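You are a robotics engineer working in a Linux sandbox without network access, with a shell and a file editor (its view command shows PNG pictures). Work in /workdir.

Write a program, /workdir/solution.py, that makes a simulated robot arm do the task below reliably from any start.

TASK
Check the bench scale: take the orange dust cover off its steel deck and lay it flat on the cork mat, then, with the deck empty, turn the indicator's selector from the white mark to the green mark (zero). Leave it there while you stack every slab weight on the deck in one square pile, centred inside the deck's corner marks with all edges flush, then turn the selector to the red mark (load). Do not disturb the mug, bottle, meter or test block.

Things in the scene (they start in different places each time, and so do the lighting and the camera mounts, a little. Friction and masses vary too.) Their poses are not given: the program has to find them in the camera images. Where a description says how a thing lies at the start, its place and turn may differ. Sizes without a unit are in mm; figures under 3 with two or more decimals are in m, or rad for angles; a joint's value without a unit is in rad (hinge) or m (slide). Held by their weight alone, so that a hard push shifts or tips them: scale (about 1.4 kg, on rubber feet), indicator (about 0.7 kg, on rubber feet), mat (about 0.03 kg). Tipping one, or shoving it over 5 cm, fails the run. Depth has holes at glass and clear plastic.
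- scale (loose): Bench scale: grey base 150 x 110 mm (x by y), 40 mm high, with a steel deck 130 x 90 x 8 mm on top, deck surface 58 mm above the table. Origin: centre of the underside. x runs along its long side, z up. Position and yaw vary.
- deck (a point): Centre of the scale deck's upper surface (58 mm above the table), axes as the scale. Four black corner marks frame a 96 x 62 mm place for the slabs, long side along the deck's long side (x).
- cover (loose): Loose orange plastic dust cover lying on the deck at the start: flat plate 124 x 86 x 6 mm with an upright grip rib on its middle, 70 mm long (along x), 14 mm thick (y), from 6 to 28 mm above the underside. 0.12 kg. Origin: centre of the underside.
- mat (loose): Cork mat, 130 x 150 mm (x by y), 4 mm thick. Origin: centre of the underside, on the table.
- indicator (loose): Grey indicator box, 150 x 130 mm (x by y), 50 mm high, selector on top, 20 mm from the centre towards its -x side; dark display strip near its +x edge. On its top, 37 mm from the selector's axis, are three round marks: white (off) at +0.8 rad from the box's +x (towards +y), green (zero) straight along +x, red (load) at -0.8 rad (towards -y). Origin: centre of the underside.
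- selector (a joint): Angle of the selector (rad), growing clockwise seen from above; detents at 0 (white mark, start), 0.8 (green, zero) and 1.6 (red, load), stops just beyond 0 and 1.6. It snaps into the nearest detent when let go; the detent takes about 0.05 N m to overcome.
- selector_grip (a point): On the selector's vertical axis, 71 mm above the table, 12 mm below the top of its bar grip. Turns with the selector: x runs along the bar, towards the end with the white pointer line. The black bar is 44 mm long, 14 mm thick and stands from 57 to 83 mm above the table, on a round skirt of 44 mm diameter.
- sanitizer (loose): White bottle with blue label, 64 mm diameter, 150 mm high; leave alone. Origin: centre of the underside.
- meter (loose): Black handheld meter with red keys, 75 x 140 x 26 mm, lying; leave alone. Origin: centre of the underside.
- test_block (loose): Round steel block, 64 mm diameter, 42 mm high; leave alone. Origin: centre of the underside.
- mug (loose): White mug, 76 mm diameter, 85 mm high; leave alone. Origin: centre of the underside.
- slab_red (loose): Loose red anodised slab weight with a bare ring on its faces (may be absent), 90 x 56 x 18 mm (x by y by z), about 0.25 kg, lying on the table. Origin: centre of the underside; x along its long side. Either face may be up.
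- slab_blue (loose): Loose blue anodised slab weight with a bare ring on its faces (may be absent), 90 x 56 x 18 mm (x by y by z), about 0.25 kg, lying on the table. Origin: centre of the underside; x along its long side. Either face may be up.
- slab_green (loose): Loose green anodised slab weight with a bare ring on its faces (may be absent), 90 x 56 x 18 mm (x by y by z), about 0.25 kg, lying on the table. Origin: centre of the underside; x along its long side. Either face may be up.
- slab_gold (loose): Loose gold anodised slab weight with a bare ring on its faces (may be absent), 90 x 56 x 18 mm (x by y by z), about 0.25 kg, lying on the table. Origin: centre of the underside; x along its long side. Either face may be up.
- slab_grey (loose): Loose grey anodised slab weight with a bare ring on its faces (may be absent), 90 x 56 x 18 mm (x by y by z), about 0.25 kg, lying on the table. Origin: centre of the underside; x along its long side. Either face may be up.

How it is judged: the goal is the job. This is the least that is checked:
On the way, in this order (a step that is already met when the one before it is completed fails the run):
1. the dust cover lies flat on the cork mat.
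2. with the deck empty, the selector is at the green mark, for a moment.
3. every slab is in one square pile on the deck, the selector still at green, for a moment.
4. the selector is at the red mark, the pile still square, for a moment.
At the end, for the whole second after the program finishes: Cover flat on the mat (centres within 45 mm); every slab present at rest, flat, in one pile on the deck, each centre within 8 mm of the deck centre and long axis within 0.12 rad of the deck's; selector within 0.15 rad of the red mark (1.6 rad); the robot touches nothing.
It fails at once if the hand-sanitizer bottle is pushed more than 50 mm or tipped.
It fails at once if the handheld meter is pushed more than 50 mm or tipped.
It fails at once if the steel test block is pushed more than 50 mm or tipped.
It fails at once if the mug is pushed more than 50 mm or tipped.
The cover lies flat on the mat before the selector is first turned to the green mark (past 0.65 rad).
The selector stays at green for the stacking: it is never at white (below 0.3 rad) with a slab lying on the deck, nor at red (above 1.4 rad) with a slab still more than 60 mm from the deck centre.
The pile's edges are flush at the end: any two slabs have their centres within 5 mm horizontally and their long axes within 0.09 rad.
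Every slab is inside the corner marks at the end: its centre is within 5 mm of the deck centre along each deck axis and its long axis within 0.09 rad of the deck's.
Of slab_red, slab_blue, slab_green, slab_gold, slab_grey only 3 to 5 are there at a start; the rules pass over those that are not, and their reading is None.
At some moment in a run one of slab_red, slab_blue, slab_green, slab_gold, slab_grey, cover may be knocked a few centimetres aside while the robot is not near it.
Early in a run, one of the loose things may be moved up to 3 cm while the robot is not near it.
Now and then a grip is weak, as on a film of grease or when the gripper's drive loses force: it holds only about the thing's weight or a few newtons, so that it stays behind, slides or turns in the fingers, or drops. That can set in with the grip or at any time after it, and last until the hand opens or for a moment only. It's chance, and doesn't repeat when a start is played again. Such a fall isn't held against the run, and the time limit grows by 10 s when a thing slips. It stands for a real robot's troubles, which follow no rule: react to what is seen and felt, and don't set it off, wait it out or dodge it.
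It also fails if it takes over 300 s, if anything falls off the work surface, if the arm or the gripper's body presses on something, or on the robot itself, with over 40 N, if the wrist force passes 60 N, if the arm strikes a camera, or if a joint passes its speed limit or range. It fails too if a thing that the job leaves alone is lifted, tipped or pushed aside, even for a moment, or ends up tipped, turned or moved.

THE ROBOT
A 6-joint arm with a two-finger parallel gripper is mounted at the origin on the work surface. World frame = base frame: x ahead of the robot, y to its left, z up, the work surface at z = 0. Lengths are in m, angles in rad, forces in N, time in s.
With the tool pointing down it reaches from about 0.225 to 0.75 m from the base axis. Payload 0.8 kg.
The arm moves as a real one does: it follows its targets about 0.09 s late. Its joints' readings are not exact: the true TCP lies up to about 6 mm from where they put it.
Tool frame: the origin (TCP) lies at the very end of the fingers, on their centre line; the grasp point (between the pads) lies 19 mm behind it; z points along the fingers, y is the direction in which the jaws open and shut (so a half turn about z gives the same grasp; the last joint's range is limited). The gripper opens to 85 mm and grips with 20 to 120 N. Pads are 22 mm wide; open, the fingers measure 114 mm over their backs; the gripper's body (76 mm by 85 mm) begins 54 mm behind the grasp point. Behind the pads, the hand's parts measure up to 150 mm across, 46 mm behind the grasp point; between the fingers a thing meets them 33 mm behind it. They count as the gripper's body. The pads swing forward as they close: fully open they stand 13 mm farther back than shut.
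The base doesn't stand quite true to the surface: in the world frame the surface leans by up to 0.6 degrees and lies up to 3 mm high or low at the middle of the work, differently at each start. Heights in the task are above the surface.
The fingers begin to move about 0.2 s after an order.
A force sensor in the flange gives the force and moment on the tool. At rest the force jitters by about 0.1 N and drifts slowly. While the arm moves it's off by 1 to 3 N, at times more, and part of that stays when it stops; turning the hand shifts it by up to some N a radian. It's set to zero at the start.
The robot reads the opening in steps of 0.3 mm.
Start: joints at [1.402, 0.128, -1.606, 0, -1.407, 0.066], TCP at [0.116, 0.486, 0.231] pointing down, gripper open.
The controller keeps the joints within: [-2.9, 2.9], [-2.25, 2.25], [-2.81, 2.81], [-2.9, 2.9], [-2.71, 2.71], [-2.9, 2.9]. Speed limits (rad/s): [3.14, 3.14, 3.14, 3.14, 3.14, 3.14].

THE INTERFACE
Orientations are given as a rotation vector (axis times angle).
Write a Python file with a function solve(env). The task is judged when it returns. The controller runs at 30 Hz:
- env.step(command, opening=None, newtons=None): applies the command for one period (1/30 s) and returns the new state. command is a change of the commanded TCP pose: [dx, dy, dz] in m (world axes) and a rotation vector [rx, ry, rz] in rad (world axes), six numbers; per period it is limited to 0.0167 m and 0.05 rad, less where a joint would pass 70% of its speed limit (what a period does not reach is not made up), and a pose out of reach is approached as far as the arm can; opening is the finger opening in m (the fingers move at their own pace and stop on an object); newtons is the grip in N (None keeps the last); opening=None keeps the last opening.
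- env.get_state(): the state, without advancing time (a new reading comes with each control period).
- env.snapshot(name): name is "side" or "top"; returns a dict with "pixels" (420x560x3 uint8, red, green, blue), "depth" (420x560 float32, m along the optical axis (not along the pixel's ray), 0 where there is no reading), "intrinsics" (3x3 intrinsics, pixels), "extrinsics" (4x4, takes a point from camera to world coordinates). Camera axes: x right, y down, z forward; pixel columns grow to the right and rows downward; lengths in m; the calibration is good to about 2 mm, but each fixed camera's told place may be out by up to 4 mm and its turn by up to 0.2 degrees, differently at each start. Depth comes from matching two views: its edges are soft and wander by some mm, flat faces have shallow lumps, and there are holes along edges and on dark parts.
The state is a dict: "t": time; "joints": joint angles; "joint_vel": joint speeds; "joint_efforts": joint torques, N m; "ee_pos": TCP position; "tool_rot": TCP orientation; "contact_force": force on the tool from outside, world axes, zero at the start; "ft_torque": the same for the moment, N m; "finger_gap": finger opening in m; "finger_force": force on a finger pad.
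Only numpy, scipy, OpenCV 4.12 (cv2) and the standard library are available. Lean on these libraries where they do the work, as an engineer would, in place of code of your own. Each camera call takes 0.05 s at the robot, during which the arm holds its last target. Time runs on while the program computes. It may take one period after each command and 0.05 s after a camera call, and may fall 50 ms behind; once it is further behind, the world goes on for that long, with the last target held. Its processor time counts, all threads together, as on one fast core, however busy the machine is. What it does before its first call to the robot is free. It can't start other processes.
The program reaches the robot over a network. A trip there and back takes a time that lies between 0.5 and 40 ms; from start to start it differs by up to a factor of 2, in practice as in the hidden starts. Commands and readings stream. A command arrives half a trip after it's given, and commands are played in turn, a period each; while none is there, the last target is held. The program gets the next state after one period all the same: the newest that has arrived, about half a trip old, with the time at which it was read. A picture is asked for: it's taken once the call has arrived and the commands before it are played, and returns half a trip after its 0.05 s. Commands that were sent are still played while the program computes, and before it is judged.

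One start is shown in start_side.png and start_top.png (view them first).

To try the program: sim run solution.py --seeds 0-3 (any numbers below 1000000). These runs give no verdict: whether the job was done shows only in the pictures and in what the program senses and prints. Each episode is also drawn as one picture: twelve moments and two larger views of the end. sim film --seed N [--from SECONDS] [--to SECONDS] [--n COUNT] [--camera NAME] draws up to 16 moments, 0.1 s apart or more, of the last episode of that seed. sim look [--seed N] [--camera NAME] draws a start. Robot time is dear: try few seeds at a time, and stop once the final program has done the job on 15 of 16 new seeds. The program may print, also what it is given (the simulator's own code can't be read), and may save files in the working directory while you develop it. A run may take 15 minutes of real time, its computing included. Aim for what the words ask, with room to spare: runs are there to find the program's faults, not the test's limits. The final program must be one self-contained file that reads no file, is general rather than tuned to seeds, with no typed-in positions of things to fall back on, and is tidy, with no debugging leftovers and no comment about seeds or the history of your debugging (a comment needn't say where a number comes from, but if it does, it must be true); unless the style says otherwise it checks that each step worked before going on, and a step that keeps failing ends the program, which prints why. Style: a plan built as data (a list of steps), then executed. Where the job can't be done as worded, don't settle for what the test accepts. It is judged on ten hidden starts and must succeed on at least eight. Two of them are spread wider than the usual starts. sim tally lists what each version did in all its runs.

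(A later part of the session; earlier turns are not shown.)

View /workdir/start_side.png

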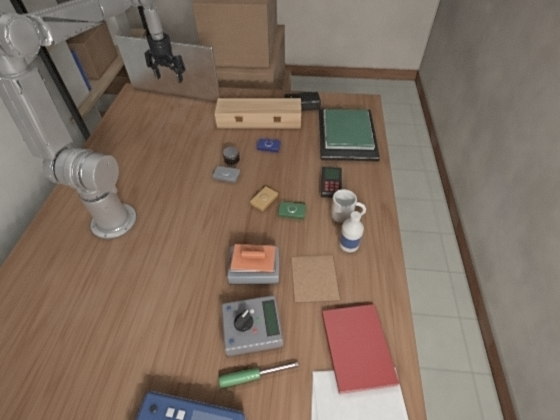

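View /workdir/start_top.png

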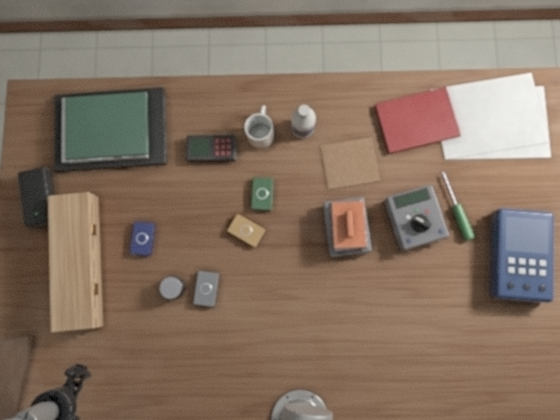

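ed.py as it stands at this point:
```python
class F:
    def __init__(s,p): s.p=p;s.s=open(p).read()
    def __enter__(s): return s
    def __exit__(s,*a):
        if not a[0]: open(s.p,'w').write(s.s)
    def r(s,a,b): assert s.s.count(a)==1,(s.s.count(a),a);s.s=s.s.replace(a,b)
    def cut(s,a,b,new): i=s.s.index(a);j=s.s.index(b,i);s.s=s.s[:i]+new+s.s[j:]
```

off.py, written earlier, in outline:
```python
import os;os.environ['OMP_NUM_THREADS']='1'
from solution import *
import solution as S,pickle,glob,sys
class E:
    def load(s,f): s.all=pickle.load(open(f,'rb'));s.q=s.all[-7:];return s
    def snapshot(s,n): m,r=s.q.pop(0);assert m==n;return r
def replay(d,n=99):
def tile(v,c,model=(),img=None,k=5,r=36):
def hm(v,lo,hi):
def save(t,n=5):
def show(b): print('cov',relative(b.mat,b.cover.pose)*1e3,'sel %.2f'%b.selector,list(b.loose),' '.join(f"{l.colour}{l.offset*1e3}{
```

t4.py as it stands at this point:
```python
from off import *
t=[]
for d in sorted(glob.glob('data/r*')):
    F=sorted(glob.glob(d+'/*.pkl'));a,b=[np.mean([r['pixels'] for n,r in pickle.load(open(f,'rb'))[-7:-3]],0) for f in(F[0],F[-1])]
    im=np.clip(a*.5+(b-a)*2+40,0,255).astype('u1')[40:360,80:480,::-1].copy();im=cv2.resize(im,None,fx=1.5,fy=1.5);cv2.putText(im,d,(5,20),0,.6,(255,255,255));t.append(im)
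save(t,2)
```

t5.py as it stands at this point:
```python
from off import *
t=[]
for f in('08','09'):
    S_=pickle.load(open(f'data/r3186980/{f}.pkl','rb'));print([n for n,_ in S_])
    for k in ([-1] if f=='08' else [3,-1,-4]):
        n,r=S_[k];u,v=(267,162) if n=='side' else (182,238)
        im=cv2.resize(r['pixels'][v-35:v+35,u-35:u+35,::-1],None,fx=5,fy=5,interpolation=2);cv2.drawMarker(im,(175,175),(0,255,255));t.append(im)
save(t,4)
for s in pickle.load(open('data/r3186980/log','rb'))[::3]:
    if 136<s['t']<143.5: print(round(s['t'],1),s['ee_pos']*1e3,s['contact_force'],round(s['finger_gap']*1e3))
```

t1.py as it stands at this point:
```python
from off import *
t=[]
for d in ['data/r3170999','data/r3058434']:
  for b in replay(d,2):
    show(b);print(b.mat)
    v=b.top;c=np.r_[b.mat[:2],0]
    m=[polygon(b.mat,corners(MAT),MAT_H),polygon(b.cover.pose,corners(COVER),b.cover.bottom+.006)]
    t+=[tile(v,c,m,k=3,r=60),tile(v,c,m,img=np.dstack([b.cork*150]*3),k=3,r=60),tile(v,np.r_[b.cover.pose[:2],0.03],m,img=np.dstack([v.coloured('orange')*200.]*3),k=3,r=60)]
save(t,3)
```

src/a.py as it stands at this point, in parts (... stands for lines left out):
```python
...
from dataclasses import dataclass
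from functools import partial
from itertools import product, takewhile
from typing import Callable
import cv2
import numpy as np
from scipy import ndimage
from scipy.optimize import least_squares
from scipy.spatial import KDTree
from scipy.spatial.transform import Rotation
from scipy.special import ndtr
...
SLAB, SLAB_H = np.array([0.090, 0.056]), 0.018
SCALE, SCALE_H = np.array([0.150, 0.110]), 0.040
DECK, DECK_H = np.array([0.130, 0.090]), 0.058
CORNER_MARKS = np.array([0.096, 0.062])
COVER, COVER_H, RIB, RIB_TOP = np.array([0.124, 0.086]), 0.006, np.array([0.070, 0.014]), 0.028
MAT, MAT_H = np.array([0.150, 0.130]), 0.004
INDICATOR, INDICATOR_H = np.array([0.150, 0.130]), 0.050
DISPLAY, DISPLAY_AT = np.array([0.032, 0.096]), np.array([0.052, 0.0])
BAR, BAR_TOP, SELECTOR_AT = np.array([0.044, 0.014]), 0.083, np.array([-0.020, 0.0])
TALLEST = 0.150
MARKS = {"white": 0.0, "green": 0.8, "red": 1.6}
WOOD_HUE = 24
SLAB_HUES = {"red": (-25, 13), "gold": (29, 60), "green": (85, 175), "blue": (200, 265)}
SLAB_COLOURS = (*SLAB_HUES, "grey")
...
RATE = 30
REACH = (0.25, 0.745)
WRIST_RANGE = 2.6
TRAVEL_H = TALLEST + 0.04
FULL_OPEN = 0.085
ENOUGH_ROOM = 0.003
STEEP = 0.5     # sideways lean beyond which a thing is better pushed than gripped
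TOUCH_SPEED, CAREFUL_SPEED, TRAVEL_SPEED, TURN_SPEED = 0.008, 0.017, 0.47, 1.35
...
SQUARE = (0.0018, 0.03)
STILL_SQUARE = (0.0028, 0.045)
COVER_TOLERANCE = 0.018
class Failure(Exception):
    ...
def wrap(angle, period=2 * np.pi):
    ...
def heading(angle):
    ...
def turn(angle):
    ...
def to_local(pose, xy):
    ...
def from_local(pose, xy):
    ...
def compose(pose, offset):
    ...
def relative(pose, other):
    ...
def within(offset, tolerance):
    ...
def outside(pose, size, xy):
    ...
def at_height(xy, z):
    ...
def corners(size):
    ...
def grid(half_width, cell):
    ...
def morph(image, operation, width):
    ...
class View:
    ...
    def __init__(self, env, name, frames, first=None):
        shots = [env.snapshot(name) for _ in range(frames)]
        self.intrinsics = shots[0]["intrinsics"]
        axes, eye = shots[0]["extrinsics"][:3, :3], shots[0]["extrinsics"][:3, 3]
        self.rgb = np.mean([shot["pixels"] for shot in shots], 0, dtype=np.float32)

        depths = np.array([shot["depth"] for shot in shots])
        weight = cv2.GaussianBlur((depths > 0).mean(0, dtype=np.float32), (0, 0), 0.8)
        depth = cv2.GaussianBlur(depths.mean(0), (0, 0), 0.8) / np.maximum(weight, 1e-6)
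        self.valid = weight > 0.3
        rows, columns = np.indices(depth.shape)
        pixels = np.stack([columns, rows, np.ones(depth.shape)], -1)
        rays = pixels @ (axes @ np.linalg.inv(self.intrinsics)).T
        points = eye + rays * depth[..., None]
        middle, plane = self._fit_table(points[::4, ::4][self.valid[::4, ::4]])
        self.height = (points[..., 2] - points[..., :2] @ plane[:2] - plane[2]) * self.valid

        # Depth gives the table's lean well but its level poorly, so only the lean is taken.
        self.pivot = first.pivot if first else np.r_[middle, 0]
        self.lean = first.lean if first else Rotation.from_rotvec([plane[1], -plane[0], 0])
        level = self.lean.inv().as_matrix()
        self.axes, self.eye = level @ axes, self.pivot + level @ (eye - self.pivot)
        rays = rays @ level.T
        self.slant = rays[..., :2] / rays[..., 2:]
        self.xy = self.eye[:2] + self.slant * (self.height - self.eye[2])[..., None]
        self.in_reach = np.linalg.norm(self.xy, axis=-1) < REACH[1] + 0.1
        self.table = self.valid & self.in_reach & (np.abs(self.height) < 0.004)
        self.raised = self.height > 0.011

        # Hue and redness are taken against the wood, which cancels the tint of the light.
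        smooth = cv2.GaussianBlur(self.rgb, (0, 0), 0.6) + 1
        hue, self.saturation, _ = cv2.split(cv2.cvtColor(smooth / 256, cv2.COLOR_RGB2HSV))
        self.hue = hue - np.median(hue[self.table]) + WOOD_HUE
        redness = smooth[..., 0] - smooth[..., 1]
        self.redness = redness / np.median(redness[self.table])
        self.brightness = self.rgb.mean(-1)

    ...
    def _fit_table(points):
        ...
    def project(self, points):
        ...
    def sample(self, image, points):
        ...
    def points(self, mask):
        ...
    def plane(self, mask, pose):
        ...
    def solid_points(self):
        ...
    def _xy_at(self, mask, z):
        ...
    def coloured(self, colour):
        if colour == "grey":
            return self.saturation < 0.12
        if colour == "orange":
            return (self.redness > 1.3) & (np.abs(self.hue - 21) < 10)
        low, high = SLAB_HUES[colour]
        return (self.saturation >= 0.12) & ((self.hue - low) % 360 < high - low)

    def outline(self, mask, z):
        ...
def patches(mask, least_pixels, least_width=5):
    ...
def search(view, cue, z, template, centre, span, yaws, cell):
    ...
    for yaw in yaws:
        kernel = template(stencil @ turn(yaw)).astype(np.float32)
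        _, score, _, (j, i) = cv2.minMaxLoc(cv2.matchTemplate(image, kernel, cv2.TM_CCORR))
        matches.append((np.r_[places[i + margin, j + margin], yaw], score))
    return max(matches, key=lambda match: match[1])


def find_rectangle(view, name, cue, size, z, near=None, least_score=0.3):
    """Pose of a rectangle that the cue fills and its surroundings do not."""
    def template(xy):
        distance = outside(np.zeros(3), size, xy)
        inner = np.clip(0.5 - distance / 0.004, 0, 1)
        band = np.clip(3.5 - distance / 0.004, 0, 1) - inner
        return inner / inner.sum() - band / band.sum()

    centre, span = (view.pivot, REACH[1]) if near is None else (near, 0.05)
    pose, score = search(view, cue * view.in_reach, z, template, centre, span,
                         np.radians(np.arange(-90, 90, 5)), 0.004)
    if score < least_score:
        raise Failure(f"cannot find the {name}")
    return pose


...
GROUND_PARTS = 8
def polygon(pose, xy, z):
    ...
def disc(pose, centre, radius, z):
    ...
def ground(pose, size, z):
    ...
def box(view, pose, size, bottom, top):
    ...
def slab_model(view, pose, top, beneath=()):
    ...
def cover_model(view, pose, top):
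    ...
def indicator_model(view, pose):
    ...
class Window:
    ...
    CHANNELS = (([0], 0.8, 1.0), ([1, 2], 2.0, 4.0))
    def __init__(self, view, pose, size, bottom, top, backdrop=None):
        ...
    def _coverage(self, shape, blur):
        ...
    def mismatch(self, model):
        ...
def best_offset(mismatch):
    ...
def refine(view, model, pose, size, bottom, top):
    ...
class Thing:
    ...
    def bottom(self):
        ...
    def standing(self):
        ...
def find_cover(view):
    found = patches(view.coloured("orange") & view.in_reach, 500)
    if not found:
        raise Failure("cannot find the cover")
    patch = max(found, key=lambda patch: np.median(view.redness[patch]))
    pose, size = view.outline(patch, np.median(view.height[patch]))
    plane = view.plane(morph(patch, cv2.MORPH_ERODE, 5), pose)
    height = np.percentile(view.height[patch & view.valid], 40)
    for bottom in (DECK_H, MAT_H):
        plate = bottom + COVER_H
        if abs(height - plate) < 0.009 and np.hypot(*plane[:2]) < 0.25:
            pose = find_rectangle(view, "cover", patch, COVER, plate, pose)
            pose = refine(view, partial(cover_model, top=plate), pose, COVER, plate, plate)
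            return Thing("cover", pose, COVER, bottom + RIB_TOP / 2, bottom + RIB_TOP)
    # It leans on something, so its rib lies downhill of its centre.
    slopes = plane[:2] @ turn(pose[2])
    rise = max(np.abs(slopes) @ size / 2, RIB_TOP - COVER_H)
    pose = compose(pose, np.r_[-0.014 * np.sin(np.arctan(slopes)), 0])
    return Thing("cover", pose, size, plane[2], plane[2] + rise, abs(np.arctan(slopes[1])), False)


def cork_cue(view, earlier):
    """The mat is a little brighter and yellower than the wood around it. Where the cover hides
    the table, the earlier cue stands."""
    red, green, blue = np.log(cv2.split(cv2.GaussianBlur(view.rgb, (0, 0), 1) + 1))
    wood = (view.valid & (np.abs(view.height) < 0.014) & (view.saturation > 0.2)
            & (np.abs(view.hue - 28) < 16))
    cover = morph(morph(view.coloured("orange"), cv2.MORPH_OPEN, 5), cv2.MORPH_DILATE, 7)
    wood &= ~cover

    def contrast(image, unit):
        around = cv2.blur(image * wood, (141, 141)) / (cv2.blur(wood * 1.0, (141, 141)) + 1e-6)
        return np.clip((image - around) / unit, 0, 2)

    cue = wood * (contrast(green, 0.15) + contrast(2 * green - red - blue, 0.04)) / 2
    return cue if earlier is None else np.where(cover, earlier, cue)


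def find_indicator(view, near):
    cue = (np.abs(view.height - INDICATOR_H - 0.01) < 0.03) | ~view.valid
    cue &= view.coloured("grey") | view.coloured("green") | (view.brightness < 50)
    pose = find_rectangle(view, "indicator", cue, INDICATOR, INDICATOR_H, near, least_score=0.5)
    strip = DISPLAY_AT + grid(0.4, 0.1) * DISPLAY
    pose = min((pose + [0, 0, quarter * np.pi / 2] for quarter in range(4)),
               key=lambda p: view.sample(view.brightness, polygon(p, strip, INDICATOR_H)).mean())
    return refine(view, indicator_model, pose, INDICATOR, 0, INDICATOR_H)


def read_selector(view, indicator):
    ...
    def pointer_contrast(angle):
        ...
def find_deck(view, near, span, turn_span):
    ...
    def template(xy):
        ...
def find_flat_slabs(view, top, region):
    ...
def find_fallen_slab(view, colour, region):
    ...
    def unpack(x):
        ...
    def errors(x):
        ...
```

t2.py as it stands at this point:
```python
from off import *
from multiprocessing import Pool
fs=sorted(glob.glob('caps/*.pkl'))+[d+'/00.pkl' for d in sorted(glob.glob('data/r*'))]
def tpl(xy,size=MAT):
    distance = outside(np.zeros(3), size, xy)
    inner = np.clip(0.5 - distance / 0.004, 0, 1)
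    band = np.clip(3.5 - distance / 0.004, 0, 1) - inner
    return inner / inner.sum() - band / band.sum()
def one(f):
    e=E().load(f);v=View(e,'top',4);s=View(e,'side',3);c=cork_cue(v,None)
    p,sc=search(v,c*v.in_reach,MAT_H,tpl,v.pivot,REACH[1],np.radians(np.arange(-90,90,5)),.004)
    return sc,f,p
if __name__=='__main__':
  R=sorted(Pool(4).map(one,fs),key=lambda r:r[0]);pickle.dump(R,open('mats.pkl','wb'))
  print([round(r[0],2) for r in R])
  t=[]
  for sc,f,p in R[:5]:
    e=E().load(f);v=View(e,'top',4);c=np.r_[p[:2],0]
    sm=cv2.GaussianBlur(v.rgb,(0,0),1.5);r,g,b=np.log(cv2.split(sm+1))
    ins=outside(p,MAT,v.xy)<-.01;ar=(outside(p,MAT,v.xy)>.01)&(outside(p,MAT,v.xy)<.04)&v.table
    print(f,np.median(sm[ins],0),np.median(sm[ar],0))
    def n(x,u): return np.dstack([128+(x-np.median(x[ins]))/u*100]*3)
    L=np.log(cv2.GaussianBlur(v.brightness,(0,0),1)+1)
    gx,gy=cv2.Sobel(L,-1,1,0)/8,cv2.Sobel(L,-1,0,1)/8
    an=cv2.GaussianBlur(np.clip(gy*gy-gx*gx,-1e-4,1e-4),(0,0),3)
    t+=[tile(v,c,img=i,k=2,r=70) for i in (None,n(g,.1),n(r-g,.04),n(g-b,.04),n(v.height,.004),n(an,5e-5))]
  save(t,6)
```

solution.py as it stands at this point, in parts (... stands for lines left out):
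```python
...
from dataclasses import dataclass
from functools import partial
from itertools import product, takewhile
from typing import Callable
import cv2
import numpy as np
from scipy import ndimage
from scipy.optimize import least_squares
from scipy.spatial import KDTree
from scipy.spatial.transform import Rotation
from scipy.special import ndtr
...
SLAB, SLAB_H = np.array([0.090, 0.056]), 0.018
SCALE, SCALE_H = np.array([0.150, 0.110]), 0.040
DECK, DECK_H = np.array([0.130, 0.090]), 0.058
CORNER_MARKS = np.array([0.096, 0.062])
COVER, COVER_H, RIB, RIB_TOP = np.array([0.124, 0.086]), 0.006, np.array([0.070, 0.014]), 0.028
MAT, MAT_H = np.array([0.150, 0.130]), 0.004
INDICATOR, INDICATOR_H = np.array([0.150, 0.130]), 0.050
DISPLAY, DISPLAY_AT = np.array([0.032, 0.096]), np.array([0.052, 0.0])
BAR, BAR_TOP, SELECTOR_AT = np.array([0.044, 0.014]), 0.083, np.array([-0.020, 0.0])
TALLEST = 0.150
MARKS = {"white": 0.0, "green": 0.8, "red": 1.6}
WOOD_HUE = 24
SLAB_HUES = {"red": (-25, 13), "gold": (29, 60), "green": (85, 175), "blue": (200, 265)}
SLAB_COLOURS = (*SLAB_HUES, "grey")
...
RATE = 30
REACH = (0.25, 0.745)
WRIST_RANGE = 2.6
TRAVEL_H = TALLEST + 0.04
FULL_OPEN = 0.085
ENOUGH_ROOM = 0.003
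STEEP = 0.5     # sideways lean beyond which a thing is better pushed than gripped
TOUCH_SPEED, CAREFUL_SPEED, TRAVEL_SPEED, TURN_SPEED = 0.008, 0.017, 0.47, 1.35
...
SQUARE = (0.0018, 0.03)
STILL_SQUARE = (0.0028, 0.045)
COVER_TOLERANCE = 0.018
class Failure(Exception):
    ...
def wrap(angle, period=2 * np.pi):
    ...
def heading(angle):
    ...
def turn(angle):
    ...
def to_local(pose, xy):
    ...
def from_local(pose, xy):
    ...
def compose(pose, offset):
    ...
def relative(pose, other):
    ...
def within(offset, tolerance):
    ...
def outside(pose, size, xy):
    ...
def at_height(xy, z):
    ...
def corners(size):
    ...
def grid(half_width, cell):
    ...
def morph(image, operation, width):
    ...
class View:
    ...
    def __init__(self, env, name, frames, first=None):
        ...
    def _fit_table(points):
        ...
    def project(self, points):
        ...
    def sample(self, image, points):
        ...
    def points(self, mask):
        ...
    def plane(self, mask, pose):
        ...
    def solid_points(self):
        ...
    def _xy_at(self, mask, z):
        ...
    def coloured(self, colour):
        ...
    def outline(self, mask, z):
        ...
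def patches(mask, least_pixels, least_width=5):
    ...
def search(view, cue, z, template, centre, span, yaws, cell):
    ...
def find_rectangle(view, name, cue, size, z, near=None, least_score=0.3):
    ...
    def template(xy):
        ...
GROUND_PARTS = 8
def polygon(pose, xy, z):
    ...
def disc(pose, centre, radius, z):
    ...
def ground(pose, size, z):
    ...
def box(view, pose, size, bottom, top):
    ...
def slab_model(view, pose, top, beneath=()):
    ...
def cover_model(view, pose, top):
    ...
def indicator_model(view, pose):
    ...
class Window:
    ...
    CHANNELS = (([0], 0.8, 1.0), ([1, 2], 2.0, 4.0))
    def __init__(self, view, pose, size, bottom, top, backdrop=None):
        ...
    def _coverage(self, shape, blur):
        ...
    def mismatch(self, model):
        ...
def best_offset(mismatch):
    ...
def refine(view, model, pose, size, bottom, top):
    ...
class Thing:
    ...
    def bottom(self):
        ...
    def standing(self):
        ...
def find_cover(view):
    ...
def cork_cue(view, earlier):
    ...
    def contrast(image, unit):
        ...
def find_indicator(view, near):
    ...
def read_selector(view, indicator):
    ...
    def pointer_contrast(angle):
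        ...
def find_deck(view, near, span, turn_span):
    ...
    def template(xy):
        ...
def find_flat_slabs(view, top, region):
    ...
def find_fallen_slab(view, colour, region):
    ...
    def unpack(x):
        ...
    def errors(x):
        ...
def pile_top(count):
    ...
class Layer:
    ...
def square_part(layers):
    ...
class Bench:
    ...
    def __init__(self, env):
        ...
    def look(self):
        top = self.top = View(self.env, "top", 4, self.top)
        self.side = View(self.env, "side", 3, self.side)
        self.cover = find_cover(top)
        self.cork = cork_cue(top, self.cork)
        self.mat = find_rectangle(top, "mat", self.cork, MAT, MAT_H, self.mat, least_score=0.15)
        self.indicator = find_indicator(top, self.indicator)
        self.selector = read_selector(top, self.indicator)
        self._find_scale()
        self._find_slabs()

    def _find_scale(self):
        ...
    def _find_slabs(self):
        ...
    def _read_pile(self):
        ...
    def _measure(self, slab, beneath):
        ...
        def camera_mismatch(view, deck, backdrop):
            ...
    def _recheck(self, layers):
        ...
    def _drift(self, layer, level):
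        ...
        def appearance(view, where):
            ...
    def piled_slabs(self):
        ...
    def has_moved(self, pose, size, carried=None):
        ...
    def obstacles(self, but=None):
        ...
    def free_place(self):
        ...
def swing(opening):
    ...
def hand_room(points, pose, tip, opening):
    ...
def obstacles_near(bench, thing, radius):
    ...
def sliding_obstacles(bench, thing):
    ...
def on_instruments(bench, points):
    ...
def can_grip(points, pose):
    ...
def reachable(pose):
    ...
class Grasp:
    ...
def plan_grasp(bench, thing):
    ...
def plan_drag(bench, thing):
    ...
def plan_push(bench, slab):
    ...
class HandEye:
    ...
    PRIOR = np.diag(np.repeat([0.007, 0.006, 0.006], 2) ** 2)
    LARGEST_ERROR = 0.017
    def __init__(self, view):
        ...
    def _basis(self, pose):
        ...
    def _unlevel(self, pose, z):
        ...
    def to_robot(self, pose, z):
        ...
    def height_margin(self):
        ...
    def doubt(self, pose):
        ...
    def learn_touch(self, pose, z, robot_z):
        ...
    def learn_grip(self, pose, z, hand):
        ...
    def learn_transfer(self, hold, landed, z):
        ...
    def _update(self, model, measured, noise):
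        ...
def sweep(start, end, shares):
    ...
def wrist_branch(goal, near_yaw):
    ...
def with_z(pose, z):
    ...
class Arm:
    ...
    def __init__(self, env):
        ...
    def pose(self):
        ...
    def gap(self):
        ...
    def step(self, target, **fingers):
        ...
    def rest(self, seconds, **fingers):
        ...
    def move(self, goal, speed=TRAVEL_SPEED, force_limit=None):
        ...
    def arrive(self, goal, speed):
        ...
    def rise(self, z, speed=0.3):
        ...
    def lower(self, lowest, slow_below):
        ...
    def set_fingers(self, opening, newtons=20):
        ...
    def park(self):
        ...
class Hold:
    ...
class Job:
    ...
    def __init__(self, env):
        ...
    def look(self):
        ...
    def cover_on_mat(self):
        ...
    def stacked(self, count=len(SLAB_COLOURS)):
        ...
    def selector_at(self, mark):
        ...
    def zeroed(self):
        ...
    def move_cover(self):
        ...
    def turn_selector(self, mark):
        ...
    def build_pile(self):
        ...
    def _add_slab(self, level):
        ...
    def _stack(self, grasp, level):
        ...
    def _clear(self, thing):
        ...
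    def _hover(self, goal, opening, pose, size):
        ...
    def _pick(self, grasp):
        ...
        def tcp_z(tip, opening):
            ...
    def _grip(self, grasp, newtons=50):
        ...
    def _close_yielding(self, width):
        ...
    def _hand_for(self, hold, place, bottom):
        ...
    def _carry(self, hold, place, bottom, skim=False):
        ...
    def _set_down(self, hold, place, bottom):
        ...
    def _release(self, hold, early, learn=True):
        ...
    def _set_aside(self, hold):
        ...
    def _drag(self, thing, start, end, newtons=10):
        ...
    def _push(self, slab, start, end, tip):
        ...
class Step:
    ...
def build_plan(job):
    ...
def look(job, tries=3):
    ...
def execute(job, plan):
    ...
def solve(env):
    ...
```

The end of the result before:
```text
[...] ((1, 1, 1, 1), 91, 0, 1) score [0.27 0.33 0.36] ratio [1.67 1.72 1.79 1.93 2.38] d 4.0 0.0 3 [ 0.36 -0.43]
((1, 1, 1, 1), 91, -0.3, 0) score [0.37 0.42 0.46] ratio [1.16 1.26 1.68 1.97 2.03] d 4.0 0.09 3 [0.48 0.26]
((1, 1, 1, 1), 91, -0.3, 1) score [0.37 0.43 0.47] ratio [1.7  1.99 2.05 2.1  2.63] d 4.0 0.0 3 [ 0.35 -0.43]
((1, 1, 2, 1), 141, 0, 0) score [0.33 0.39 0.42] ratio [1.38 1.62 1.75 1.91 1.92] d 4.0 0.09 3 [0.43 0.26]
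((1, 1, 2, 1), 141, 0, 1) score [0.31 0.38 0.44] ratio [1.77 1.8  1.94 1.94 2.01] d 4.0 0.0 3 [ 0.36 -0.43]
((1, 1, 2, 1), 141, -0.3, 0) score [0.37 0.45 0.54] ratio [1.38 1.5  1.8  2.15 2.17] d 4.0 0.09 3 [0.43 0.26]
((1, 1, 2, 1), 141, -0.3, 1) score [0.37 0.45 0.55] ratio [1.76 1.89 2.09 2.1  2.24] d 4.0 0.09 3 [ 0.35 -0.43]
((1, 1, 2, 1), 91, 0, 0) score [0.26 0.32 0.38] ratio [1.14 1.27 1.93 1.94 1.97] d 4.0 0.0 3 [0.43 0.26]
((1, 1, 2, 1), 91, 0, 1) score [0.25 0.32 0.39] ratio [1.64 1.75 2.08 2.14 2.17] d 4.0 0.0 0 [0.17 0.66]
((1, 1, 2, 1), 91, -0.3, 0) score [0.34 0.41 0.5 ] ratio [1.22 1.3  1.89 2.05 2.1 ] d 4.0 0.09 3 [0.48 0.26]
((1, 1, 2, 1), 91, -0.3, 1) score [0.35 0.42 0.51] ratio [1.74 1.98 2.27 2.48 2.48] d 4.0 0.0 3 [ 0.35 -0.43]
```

```bash
cd /workdir && cat > e2.py <<'E'
from ed import F
with F('src/a.py') as f:
    f.cut("def cork_cue(","def find_indicator(",'''def cork_cue(view):
    """The mat is a little brighter, yellower, less red and higher than the wood around it."""
    red, green, blue = np.log(cv2.split(cv2.GaussianBlur(view.rgb, (0, 0), 1) + 1))
    wood = (view.valid & (np.abs(view.height) < 0.014) & (view.saturation > 0.2)
            & (np.abs(view.hue - 28) < 16) & ~view.coloured("orange"))
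    wood = morph(wood, cv2.MORPH_ERODE, 5)

    def contrast(image, unit):
        around = cv2.blur(image * wood, (101, 101)) / (cv2.blur(wood * 1.0, (101, 101)) + 1e-6)
        return np.clip((image - around) / unit, -0.3, 2)

    return wood * (contrast(green, 0.15) + contrast(2 * green - red - blue, 0.04)
                   + 2 * contrast(green - red, 0.04) + contrast(view.height, MAT_H)) / 5


def track_mat(view, known, bare_cue):
    """The mat is faint and the cover hides much of it, so it keeps its known pose unless one
    nearby matches clearly better. What was cork and is now hidden counts half."""
    hidden = morph(morph(view.coloured("orange"), cv2.MORPH_CLOSE, 7), cv2.MORPH_DILATE, 7)
    match = partial(search, view, np.where(hidden, bare_cue / 2, cork_cue(view)), MAT_H,
                    partial(rectangle_template, MAT), known, cell=0.004)
    _, known_score = match(0, [known[2]])
    pose, score = match(0.036, known[2] + np.linspace(-0.35, 0.35, 9))
    return pose if score > 1.2 * known_score + 0.02 else known


''')
    f.cut("def find_rectangle(","    centre, span = (view.pivot",'''def rectangle_template(size, xy):
    """Weights that take the mean over a rectangle less the mean over a band round it."""
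    distance = outside(np.zeros(3), size, xy)
    inner = np.clip(0.5 - distance / 0.004, 0, 1)
    band = np.clip(3.5 - distance / 0.004, 0, 1) - inner
    return inner / inner.sum() - band / band.sum()


def find_rectangle(view, name, cue, size, z, near=None, least_score=0.3):
    """Pose of a rectangle that the cue fills and its surroundings do not."""
''')
    f.r("""search(view, cue * view.in_reach, z, template, centre, span,
                         np.radians""","""search(view, cue * view.in_reach, z, partial(rectangle_template, size),
                         centre, span, np.radians""")
with F('src/b.py') as f:
    f.cut("        self.cork = cork_cue(","        self.indicator = find_ind",'''        if self.mat is None:
            self.cork = cork_cue(top)
            self.mat = find_rectangle(top, "mat", self.cork, MAT, MAT_H, least_score=0.15)
        else:
            self.mat = track_mat(top, self.mat, self.cork)
''')
E
python3 e2.py; sh mk; cat > t4.py <<'E'
from off import *
from multiprocessing import Pool
R=pickle.load(open('mats.pkl','rb'))
def one(r):
    sc,f,p=r;b=Bench(E().load(f));b.look();v=b.top;d=relative(p,b.mat)
    o=[np.hypot(*d[:2])*1e3,abs(d[2])*57,np.hypot(*relative(b.scale,b.cover.pose)[:2])*1e3,b.cover.flat,len(b.loose),b.deck_empty]
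    rng=np.random.default_rng(int(sc*1e5));col=v.coloured;true=b.mat
    for L in (0,.015,.03,.03,.03):
        known=true+np.r_[L*heading(rng.uniform(0,7)),0]
        sh=v.project(np.r_[known[:2],0])-v.project(np.r_[true[:2],0])
        bare=ndimage.shift(b.cork,sh[::-1],order=1)
        v.coloured=lambda c:outside(known,COVER,v.xy)<0
        q=track_mat(v,known,bare);o.append(np.hypot(*(q-true)[:2])*1e3)
    return o
def log(d):
    out=[]
    for b in replay(d):
        out.append(f"{d} {b.mat*1e3} cov {relative(b.mat,b.cover.pose)*1e3} {b.cover.flat} empty {b.deck_empty} pile {len(b.pile)} fallen {len(b.fallen)}")
    return '\n'.join(out)
P=Pool(4);A=np.array(P.map(one,R));print(A[:8]);print('max',A.max(0));print('min',A.min(0));print('90',np.percentile(A,90,0))
print('\n'.join(P.map(log,sorted(glob.glob('data/r*')))))
E
python3 t4.py
```

```text
[[ 4.   0.   5.7  1.   4.   0.   0.   3.1  4.5  2.4  6.1]
 [ 0.   0.   0.   1.   3.   0.   0.   3.2  6.2  6.2  7.1]
 [ 0.   0.   0.   1.   3.   0.   0.   1.6 11.2  2.1  3.5]
 [ 4.   0.   5.7  1.   3.   0.   0.   1.7  1.8  3.5  2.7]
 [ 0.   0.   4.   1.   4.   0.   0.   1.5  2.5  3.1  2.2]
 [ 4.   0.   4.   1.   3.   0.   0.   2.   6.7  7.6  8.8]
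 [ 0.   0.   0.   1.   3.   0.   0.   0.6  2.3  2.9  3.5]
 [ 4.   0.   0.   1.   4.   0.   0.   3.1  7.   3.9  4.3]]
max [ 4.   0.   5.7  1.   5.   0.   0.   5.8 11.2  7.6 11.2]
min [0.  0.  0.  1.  3.  0.  0.  0.6 0.6 0.5 0.5]
90 [4.  0.  5.7 1.  5.  0.  0.  4.1 6.6 6.4 6.1]
multiprocessing.pool.RemoteTraceback: 
"""
Traceback (most recent call last):
  File "/workdir/t4.py", line 17, in log
    for b in replay(d):
             ~~~~~~^^^
  File "/workdir/off.py", line 11, in replay
    e.load(f);b.look();yield b
              ~~~~~~^^
  File "/workdir/solution.py", line 590, in look
    top = self.top = View(self.env, "top", 4, self.top)
                     ~~~~^^^^^^^^^^^^^^^^^^^^^^^^^^^^^^
  File "/workdir/solution.py", line 123, in __init__
    shots = [env.snapshot(name) for _ in range(frames)]
             ~~~~~~~~~~~~^^^^^^
  File "/workdir/off.py", line 7, in snapshot
    def snapshot(s,n): m,r=s.q.pop(0);assert m==n;return r
                                             ^^^^
AssertionError
"""

The above exception was the direct cause of the following exception:

Traceback (most recent call last):
  File "/workdir/t4.py", line 21, in <module>
    print('\n'.join(P.map(log,sorted(glob.glob('data/r*')))))
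                    ~~~~~^^^^^^^^^^^^^^^^^^^^^^^^^^^^^^^^^^
AssertionError
```

```bash
cd /workdir && cat > t5.py <<'E'
from off import *
from multiprocessing import Pool
def log(d):
    out=[];e=E();b=Bench(e)
    for f in sorted(glob.glob(d+'/*.pkl')):
        e.load(f)
        if [m for m,_ in e.q]!=['top']*4+['side']*3: out.append(f+' not a look');continue
        b.look()
        out.append(f"{f} {b.mat*1e3} cov {relative(b.mat,b.cover.pose)*1e3} {b.cover.flat} empty {b.deck_empty} pile {len(b.pile)} fallen {len(b.fallen)}")
    return '\n'.join(out)
print('\n'.join(Pool(4).map(log,sorted(glob.glob('data/r*')))))
E
python3 t5.py; awk 'length>100' solution.py
```

```text
data/r3058434/00.pkl [  584.4  -279.9 -1396.3] cov [ -260.1   -82.6 -1452.2] True empty False pile 0 fallen 0
data/r3058434/01.pkl [  584.4  -279.9 -1396.3] cov [5.7 3.9 3.8] True empty True pile 0 fallen 0
data/r3170999/00.pkl [  647.9  -281.9 -1570.8] cov [ -168.1   -51.2 -1550.5] True empty False pile 0 fallen 0
data/r3170999/01.pkl [  647.9  -281.9 -1570.8] cov [-7.1  0.9  1.4] True empty True pile 0 fallen 0
data/r3170999/02.pkl [  647.9  -281.9 -1570.8] cov [-7.1  0.9  1.4] True empty True pile 0 fallen 0
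data/r3170999/03.pkl [  647.9  -281.9 -1570.8] cov [-7.1  0.9  1.5] True empty True pile 0 fallen 0
data/r3271589/00.pkl [ 600.2 -263.8 1483.5] cov [  213.8   124.6 -1225.4] True empty False pile 0 fallen 0
data/r3271589/01.pkl [ 600.2 -263.8 1483.5] cov [  221.8   127.4 -1228.1] True empty False pile 0 fallen 0
data/r3271589/02.pkl [ 600.2 -263.8 1483.5] cov [  174.5   109.9 -1221.6] True empty False pile 0 fallen 0
data/r3271589/03.pkl [ 600.2 -263.8 1483.5] cov [ 9.1  1.  -7.4] True empty True pile 0 fallen 0
data/r3271589/04.pkl [ 600.2 -263.8 1483.5] cov [   18.2    23.3 -1427.7] True empty True pile 0 fallen 0
data/r3271589/05.pkl [ 600.2 -263.8 1483.5] cov [   14.9    18.9 -1455.8] True empty True pile 0 fallen 0
data/r3271589/06.pkl [ 600.2 -263.8 1483.5] cov [ -30.5    1.8 1533.6] True empty True pile 0 fallen 0
data/r3271589/07.pkl [ 600.2 -263.8 1483.5] cov [  15.     1.3 1553.7] True empty True pile 0 fallen 0
data/r3271589/08.pkl [ 600.2 -263.8 1483.5] cov [  15.1    1.3 1561.8] True empty True pile 0 fallen 1
data/r3271589/09.pkl [ 600.2 -263.8 1483.5] cov [  15.     0.7 1558. ] True empty False pile 1 fallen 1
data/r3271589/10.pkl [ 600.2 -263.8 1483.5] cov [  15.     0.8 1558.3] True empty False pile 1 fallen 1
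data/r3271589/11.pkl [ 600.2 -263.8 1483.5] cov [  15.     0.5 1556.7] True empty True pile 0 fallen 1
data/r3271589/12.pkl [ 600.2 -263.8 1483.5] cov [  15.     0.6 1557.3] True empty False pile 1 fallen 1
data/r3271589/13.pkl [ 600.2 -263.8 1483.5] cov [  15.1    0.5 1557.1] True empty False pile 1 fallen 0
data/r3271589/14.pkl [ 600.2 -263.8 1483.5] cov [  15.1    1.3 1561.8] True empty False pile 1 fallen 0
data/r3271589/15.pkl [ 600.2 -263.8 1483.5] cov [  15.1    0.5 1556. ] True empty False pile 1 fallen 0
data/r3271589/16.pkl [ 600.2 -263.8 1483.5] cov [  15.1    0.7 1557.4] True empty False pile 2 fallen 0
data/r3271589/17.pkl [ 600.2 -263.8 1483.5] cov [  15.     0.7 1558.1] True empty False pile 2 fallen 0
data/r3271589/18.pkl [ 600.2 -263.8 1483.5] cov [-7.8 -3.4 35.7] True empty False pile 2 fallen 0
data/r3271589/19.pkl not a look
data/r3372676/00.pkl [ 673.8 -149.7 1483.5] cov [ 157.1  205.1 1345.8] True empty False pile 0 fallen 0
data/r3372676/01.pkl [ 673.8 -149.7 1483.5] cov [ 13.3 -31.1  13.3] True empty True pile 0 fallen 0
data/r3372676/02.pkl [ 673.8 -149.7 1483.5] cov [0.9 3.5 2.6] True empty True pile 0 fallen 0
data/r3372676/03.pkl [ 673.8 -149.7 1483.5] cov [0.9 3.5 2.8] True empty True pile 0 fallen 0
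data/r3372676/04.pkl [ 673.8 -149.7 1483.5] cov [0.8 3.5 2.5] True empty False pile 1 fallen 0
data/r3372676/05.pkl [ 673.8 -149.7 1483.5] cov [0.8 3.5 2.4] True empty False pile 1 fallen 0
data/r3372676/06.pkl [ 673.8 -149.7 1483.5] cov [0.8 3.5 3.1] True empty False pile 2 fallen 0
data/r3372676/07.pkl [ 673.8 -149.7 1483.5] cov [0.8 3.5 2.8] True empty False pile 3 fallen 0
data/r3372676/08.pkl [ 673.8 -149.7 1483.5] cov [0.8 3.4 2.7] True empty False pile 3 fallen 0
data/r3372676/09.pkl [ 673.8 -149.7 1483.5] cov [0.8 3.4 2.9] True empty False pile 3 fallen 0
data/r3372676/10.pkl [ 673.8 -149.7 1483.5] cov [0.8 3.4 3. ] True empty False pile 4 fallen 0
data/r3372676/11.pkl [ 673.8 -149.7 1483.5] cov [0.9 3.5 3.2] True empty False pile 4 fallen 0
data/r3451529/00.pkl [  621.7  -204.4 -1483.5] cov [-127.3 -175.3 1302.1] True empty False pile 0 fallen 0
data/r3451529/01.pkl [  621.7  -204.4 -1483.5] cov [ -53.5 -201.9 1344. ] False empty True pile 0 fallen 0
data/r3451529/02.pkl [  621.7  -204.4 -1483.5] cov [  -79.8  -322.6 -1548. ] True empty True pile 0 fallen 0
data/r3451529/03.pkl [  621.7  -204.4 -1483.5] cov [ 0.   5.1 -8.8] True empty True pile 0 fallen 0
data/r3451529/04.pkl [  621.7  -204.4 -1483.5] cov [ 0.1  5.1 -8.8] True empty True pile 0 fallen 0
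data/r3451529/05.pkl [  621.7  -204.4 -1483.5] cov [ 0.   5.1 -8.5] True empty True pile 0 fallen 0
data/r3451529/06.pkl [  621.7  -204.4 -1483.5] cov [ 0.   5.1 -8.7] True empty True pile 0 fallen 0
data/r3451529/07.pkl [  621.7  -204.4 -1483.5] cov [ 0.   5.1 -8.5] True empty False pile 1 fallen 0
data/r3451529/08.pkl [  621.7  -204.4 -1483.5] cov [ 0.   5.1 -8.7] True empty False pile 1 fallen 1
data/r3451529/09.pkl [  621.7  -204.4 -1483.5] cov [-0.   5.1 -8.6] True empty False pile 2 fallen 1
data/r3451529/10.pkl [  621.7  -204.4 -1483.5] cov [-0.   5.1 -8.7] True empty False pile 2 fallen 2
data/r3451529/11.pkl [  621.7  -204.4 -1483.5] cov [-0.   5.1 -8.6] True empty False pile 2 fallen 2
data/r3451529/12.pkl [  621.7  -204.4 -1483.5] cov [ 0.   5.  -8.2] True empty False pile 2 fallen 2
data/r3451529/13.pkl [  621.7  -204.4 -1483.5] cov [ 0.   5.  -8.1] True empty False pile 2 fallen 2
data/r3451529/14.pkl [  621.7  -204.4 -1483.5] cov [-0.   5.1 -8.3] True empty False pile 2 fallen 2
data/r3451529/15.pkl [  621.7  -204.4 -1483.5] cov [-0.   5.  -8.2] True empty False pile 2 fallen 2
data/r3451529/16.pkl [  621.7  -204.4 -1483.5] cov [ 0.   5.1 -8.2] True empty False pile 2 fallen 2
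data/r3451529/17.pkl [  621.7  -204.4 -1483.5] cov [ 0.   5.  -8.7] True empty False pile 2 fallen 2
data/r3506715/00.pkl [  655.   -215.3 -1483.5] cov [-219.4  -85.2 1459.3] True empty False pile 0 fallen 0
data/r3506715/01.pkl [  655.   -215.3 -1483.5] cov [-116.4 -101.1 1399.9] False empty True pile 0 fallen 0
data/r3506715/02.pkl [  655.   -215.3 -1483.5] cov [-119.6 -102.1 1398.9] True empty True pile 0 fallen 0
data/r3506715/03.pkl [  659.   -227.3 -1308.5] cov [-10.    3.3 -82.4] True empty True pile 0 fallen 0
data/r3506715/04.pkl [  659.   -227.3 -1308.5] cov [-10.1   3.3 -82.8] True empty True pile 0 fallen 0
data/r3506715/05.pkl [  659.   -227.3 -1308.5] cov [-10.1   3.3 -82.5] True empty True pile 0 fallen 0
data/r3506715/06.pkl [  659.   -227.3 -1308.5] cov [-10.2   3.3 -82. ] True empty False pile 1 fallen 0
data/r3506715/07.pkl [  659.   -227.3 -1308.5] cov [-10.    3.3 -82.6] True empty False pile 1 fallen 0
data/r3506715/08.pkl [  659.   -227.3 -1308.5] cov [-10.    3.3 -82.4] True empty False pile 1 fallen 0
data/r3506715/09.pkl [  659.   -227.3 -1308.5] cov [-10.    3.3 -82.4] True empty False pile 2 fallen 0
data/r3506715/10.pkl [  659.   -227.3 -1308.5] cov [-10.2   3.3 -82.7] True empty False pile 2 fallen 0
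data/r3506715/11.pkl [  659.   -227.3 -1308.5] cov [-10.2   3.3 -82.1] True empty False pile 2 fallen 0
data/r3506715/12.pkl [  659.   -227.3 -1308.5] cov [-10.    3.3 -82.3] True empty False pile 2 fallen 0
data/r3506715/13.pkl [  659.   -227.3 -1308.5] cov [-10.2   3.3 -81.7] True empty False pile 2 fallen 0
data/r3506715/14.pkl [  659.   -227.3 -1308.5] cov [-10.    3.3 -81.9] True empty False pile 2 fallen 0
data/r3506715/15.pkl [  659.   -227.3 -1308.5] cov [-10.3   3.3 -81.7] True empty False pile 2 fallen 0
data/r3506715/16.pkl [  659.   -227.3 -1308.5] cov [-10.2   3.3 -82.9] True empty False pile 2 fallen 0
data/r3506715/17.pkl [  659.   -227.3 -1308.5] cov [-10.2   3.3 -82. ] True empty False pile 2 fallen 0
data/r3506715/18.pkl not a look
```

```bash
cd /workdir && cat > t1.py <<'E'
from off import *
t=[]
for d,L in [('data/r3271589',(3,4,6,7,18)),('data/r3372676',(1,2)),('data/r3506715',(1,2,3))]:
  for i,b in enumerate(replay(d,max(L)+1)):
    if i not in L: continue
    v=b.top;c=np.r_[b.mat[:2],0]
    m=[polygon(b.mat,corners(MAT),MAT_H),polygon(b.cover.pose,corners(COVER),b.cover.bottom+.006)]
    t+=[tile(v,c,m,k=3,r=55)]
save(t,5)
E
python3 t1.py
```

View /workdir/pics/o.png

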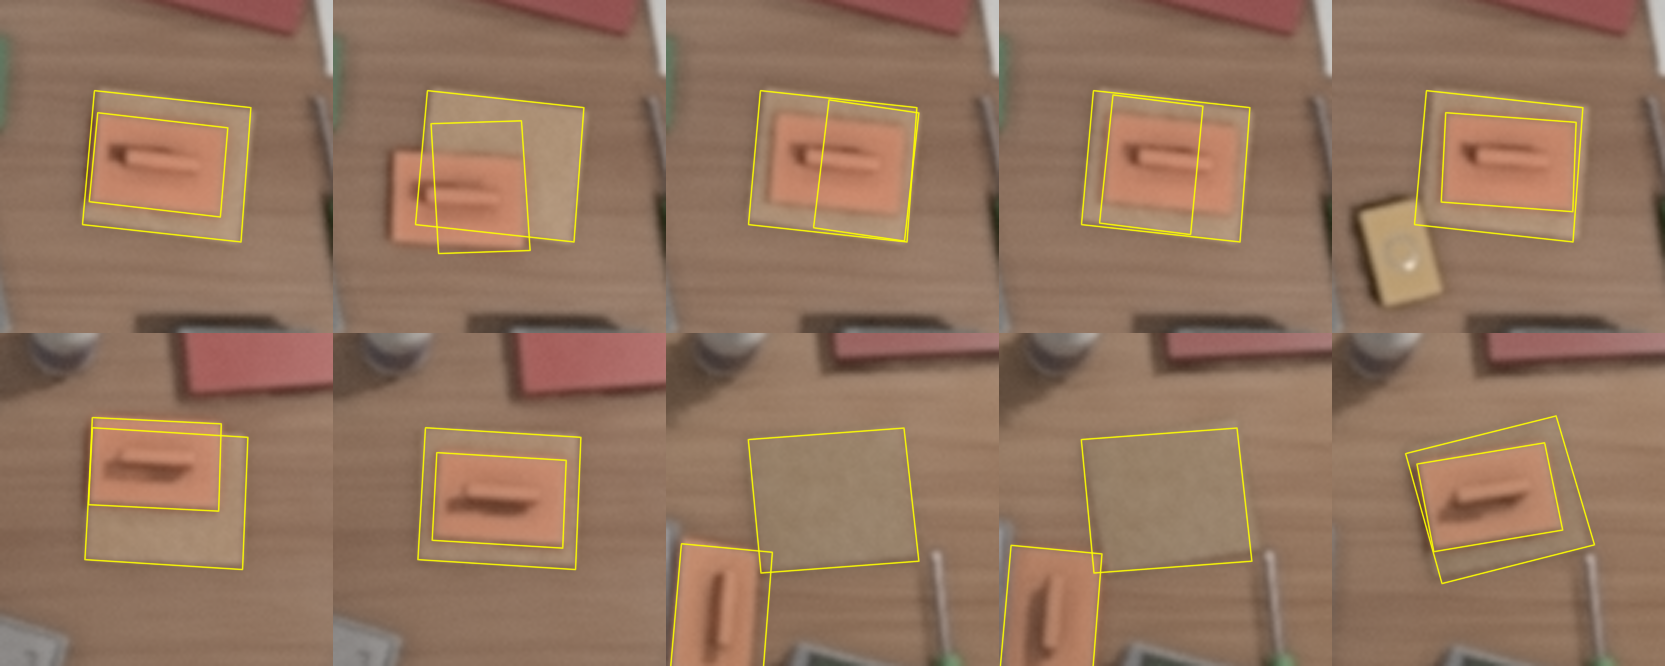

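```bash
cd /workdir && cat > e3.py <<'E'
from ed import F
with F('src/a.py') as f:
    f.cut("        # Hue and redness are","        self.brightness =",'''        # Hue is taken against the wood, which cancels the tint of the light.
        smooth = cv2.GaussianBlur(self.rgb, (0, 0), 0.6) + 1
        hue, self.saturation, _ = cv2.split(cv2.cvtColor(smooth / 256, cv2.COLOR_RGB2HSV))
        self.hue = hue - np.median(hue[self.table]) + WOOD_HUE
        # The cover has much the wood's hue, but is the reddest thing that has.
        redness = (smooth[..., 0] - smooth[..., 1]) * (np.abs(self.hue - 21) < 10)
        reddest = morph(redness, cv2.MORPH_ERODE, 9)[self.in_reach].max()
        self.orange = redness > (np.median(redness[self.table]) + reddest) / 2
''')
    f.r('''        if colour == "orange":
            return (self.redness > 1.3) & (np.abs(self.hue - 21) < 10)
''','')
    f.s=f.s.replace('coloured("orange")','orange')
    f.r("""    patch = max(found, key=lambda patch: np.median(view.redness[patch]))
""","""    patch = max(found, key=lambda patch: np.median(view.rgb[patch] @ [1, -1, 0]))
""")
with F('src/b.py') as f:
    f.s=f.s.replace('coloured("orange")','orange')
E
python3 e3.py; sh mk; cat > t6.py <<'E'
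from off import *
from multiprocessing import Pool
fs=sorted(glob.glob('caps/*.pkl'))+sorted(glob.glob('data/r*/*.pkl'))
def one(f):
    e=E().load(f)
    if [m for m,_ in e.q]!=['top']*4+['side']*3: return None
    v=View(e,'top',4);c=find_cover(v);P=patches(v.orange&v.in_reach,500)
    sm=cv2.GaussianBlur(v.rgb,(0,0),.6);r=sm[...,0]-sm[...,1];ins=outside(c.pose,c.size,v.xy)<-.006
    red=r*(np.abs(v.hue-21)<10);mx=morph(red,cv2.MORPH_ERODE,9)[v.in_reach].max()
    p=max(P,key=lambda p:(p&ins).sum())
    return [len(P),*v.outline(p,c.bottom+.006)[1]*1e3,v.orange[ins].mean()*100,mx/np.median(r[ins])*100,np.median(v.hue[ins]),c.flat,np.median(r[ins]),np.median(r[v.table])]
R=Pool(4).map(one,fs);A=np.array([r for r in R if r])
for q in (0,2,50,98,100): print(np.percentile(A,q,0))
for f,r in zip(fs,R):
    if r and (r[0]>1 or abs(r[1]-124)>8 or abs(r[2]-86)>8 or not r[6]): print(f,np.array(r))
E
python3 t6.py; python3 t5.py | grep -E "3271589|3506715/0[0-4]|3451529/0[0-3]|3170999|3058434"
```

```text
[  1.  111.7  48.4  82.5  97.9  16.    0.   47.7  24.1]
[  1.  116.4  77.5  86.5  98.8  16.3   1.   49.4  25.3]
[  1.  120.9  82.5  98.  102.1  18.6   1.   55.3  26.8]
[  1.  125.7  88.4 100.  105.1  22.6   1.   61.4  31.8]
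[  1.  128.9  88.7 100.  106.   22.8   1.   61.4  33.6]
caps/3153973.pkl [  1.  116.7  77.4  94.  103.4  18.3   1.   51.8  25.4]
caps/3265540.pkl [  1.  118.   77.7  85.4 105.5  21.    1.   54.4  31.8]
data/r3170999/00.pkl [  1.  111.7  77.5  89.5 102.3  22.8   1.   51.1  31.8]
data/r3451529/01.pkl [  1.  125.7  48.4  98.   98.5  19.4   0.   55.8  25.9]
data/r3506715/01.pkl [  1.  128.9  74.5  99.9  97.9  18.6   0.   52.5  26.8]
data/r3058434/00.pkl [  584.4  -279.9 -1396.3] cov [ -260.1   -82.7 -1452. ] True empty False pile 0 fallen 0
data/r3058434/01.pkl [  584.4  -279.9 -1396.3] cov [5.7 3.8 3.8] True empty True pile 0 fallen 0
data/r3170999/00.pkl [  647.9  -281.9 -1570.8] cov [ -168.    -51.2 -1550.4] True empty False pile 0 fallen 0
data/r3170999/01.pkl [  647.9  -281.9 -1570.8] cov [-7.1  0.9  1.4] True empty True pile 0 fallen 0
data/r3170999/02.pkl [  647.9  -281.9 -1570.8] cov [-7.1  0.9  1.4] True empty True pile 0 fallen 0
data/r3170999/03.pkl [  647.9  -281.9 -1570.8] cov [-7.1  0.9  1.5] True empty True pile 0 fallen 0
data/r3271589/00.pkl [ 600.2 -263.8 1483.5] cov [  213.8   124.6 -1225.4] True empty False pile 0 fallen 0
data/r3271589/01.pkl [ 600.2 -263.8 1483.5] cov [  221.8   127.4 -1228.1] True empty False pile 0 fallen 0
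data/r3271589/02.pkl [ 600.2 -263.8 1483.5] cov [  174.    109.4 -1222.4] True empty False pile 0 fallen 0
data/r3271589/03.pkl [ 600.2 -263.8 1483.5] cov [ 9.   0.9 -7.9] True empty True pile 0 fallen 0
data/r3271589/04.pkl [ 600.2 -263.8 1483.5] cov [36.7 37.8 55.7] True empty True pile 0 fallen 0
data/r3271589/05.pkl [ 600.2 -263.8 1483.5] cov [34.3 35.8 44.6] True empty True pile 0 fallen 0
data/r3271589/06.pkl [ 600.2 -263.8 1483.5] cov [-3.2 -1.  -1.8] True empty True pile 0 fallen 0
data/r3271589/07.pkl [ 600.2 -263.8 1483.5] cov [-3.2 -1.  -2. ] True empty True pile 0 fallen 0
data/r3271589/08.pkl [ 600.2 -263.8 1483.5] cov [-3.2 -1.  -1.5] True empty True pile 0 fallen 1
data/r3271589/09.pkl [ 600.2 -263.8 1483.5] cov [-3.2 -0.9 -1.6] True empty False pile 1 fallen 1
data/r3271589/10.pkl [ 600.2 -263.8 1483.5] cov [-3.3 -1.  -1.4] True empty False pile 1 fallen 1
data/r3271589/11.pkl [ 600.2 -263.8 1483.5] cov [-3.2 -1.  -1.8] True empty True pile 0 fallen 1
data/r3271589/12.pkl [ 600.2 -263.8 1483.5] cov [-3.2 -1.  -1.7] True empty False pile 1 fallen 1
data/r3271589/13.pkl [ 600.2 -263.8 1483.5] cov [-3.2 -1.  -1.4] True empty False pile 1 fallen 0
data/r3271589/14.pkl [ 600.2 -263.8 1483.5] cov [-3.2 -1.  -2.4] True empty False pile 1 fallen 0
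data/r3271589/15.pkl [ 600.2 -263.8 1483.5] cov [-3.2 -1.  -2. ] True empty False pile 1 fallen 0
data/r3271589/16.pkl [ 600.2 -263.8 1483.5] cov [-3.2 -1.  -2.2] True empty False pile 2 fallen 0
data/r3271589/17.pkl [ 600.2 -263.8 1483.5] cov [-3.2 -1.  -2. ] True empty False pile 2 fallen 0
data/r3271589/18.pkl [ 600.2 -263.8 1483.5] cov [-7.8 -3.5 37.2] True empty False pile 2 fallen 0
data/r3271589/19.pkl not a look
data/r3451529/00.pkl [  621.7  -204.4 -1483.5] cov [-127.3 -175.3 1302.3] True empty False pile 0 fallen 0
data/r3451529/01.pkl [  621.7  -204.4 -1483.5] cov [ -55.1 -200.7 1343.8] False empty True pile 0 fallen 0
data/r3451529/02.pkl [  621.7  -204.4 -1483.5] cov [  -79.8  -322.5 -1547.5] True empty True pile 0 fallen 0
data/r3451529/03.pkl [  621.7  -204.4 -1483.5] cov [ 0.   5.1 -8.7] True empty True pile 0 fallen 0
data/r3506715/00.pkl [  655.   -215.3 -1483.5] cov [-219.4  -85.2 1459.4] True empty False pile 0 fallen 0
data/r3506715/01.pkl [  655.   -215.3 -1483.5] cov [-117.5 -101.3 1399.7] False empty True pile 0 fallen 0
data/r3506715/02.pkl [  655.   -215.3 -1483.5] cov [-119.5 -102.  1399.1] True empty True pile 0 fallen 0
data/r3506715/03.pkl [  659.   -227.3 -1308.5] cov [-10.    3.3 -82.6] True empty True pile 0 fallen 0
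data/r3506715/04.pkl [  659.   -227.3 -1308.5] cov [-10.    3.3 -82.5] True empty True pile 0 fallen 0
```

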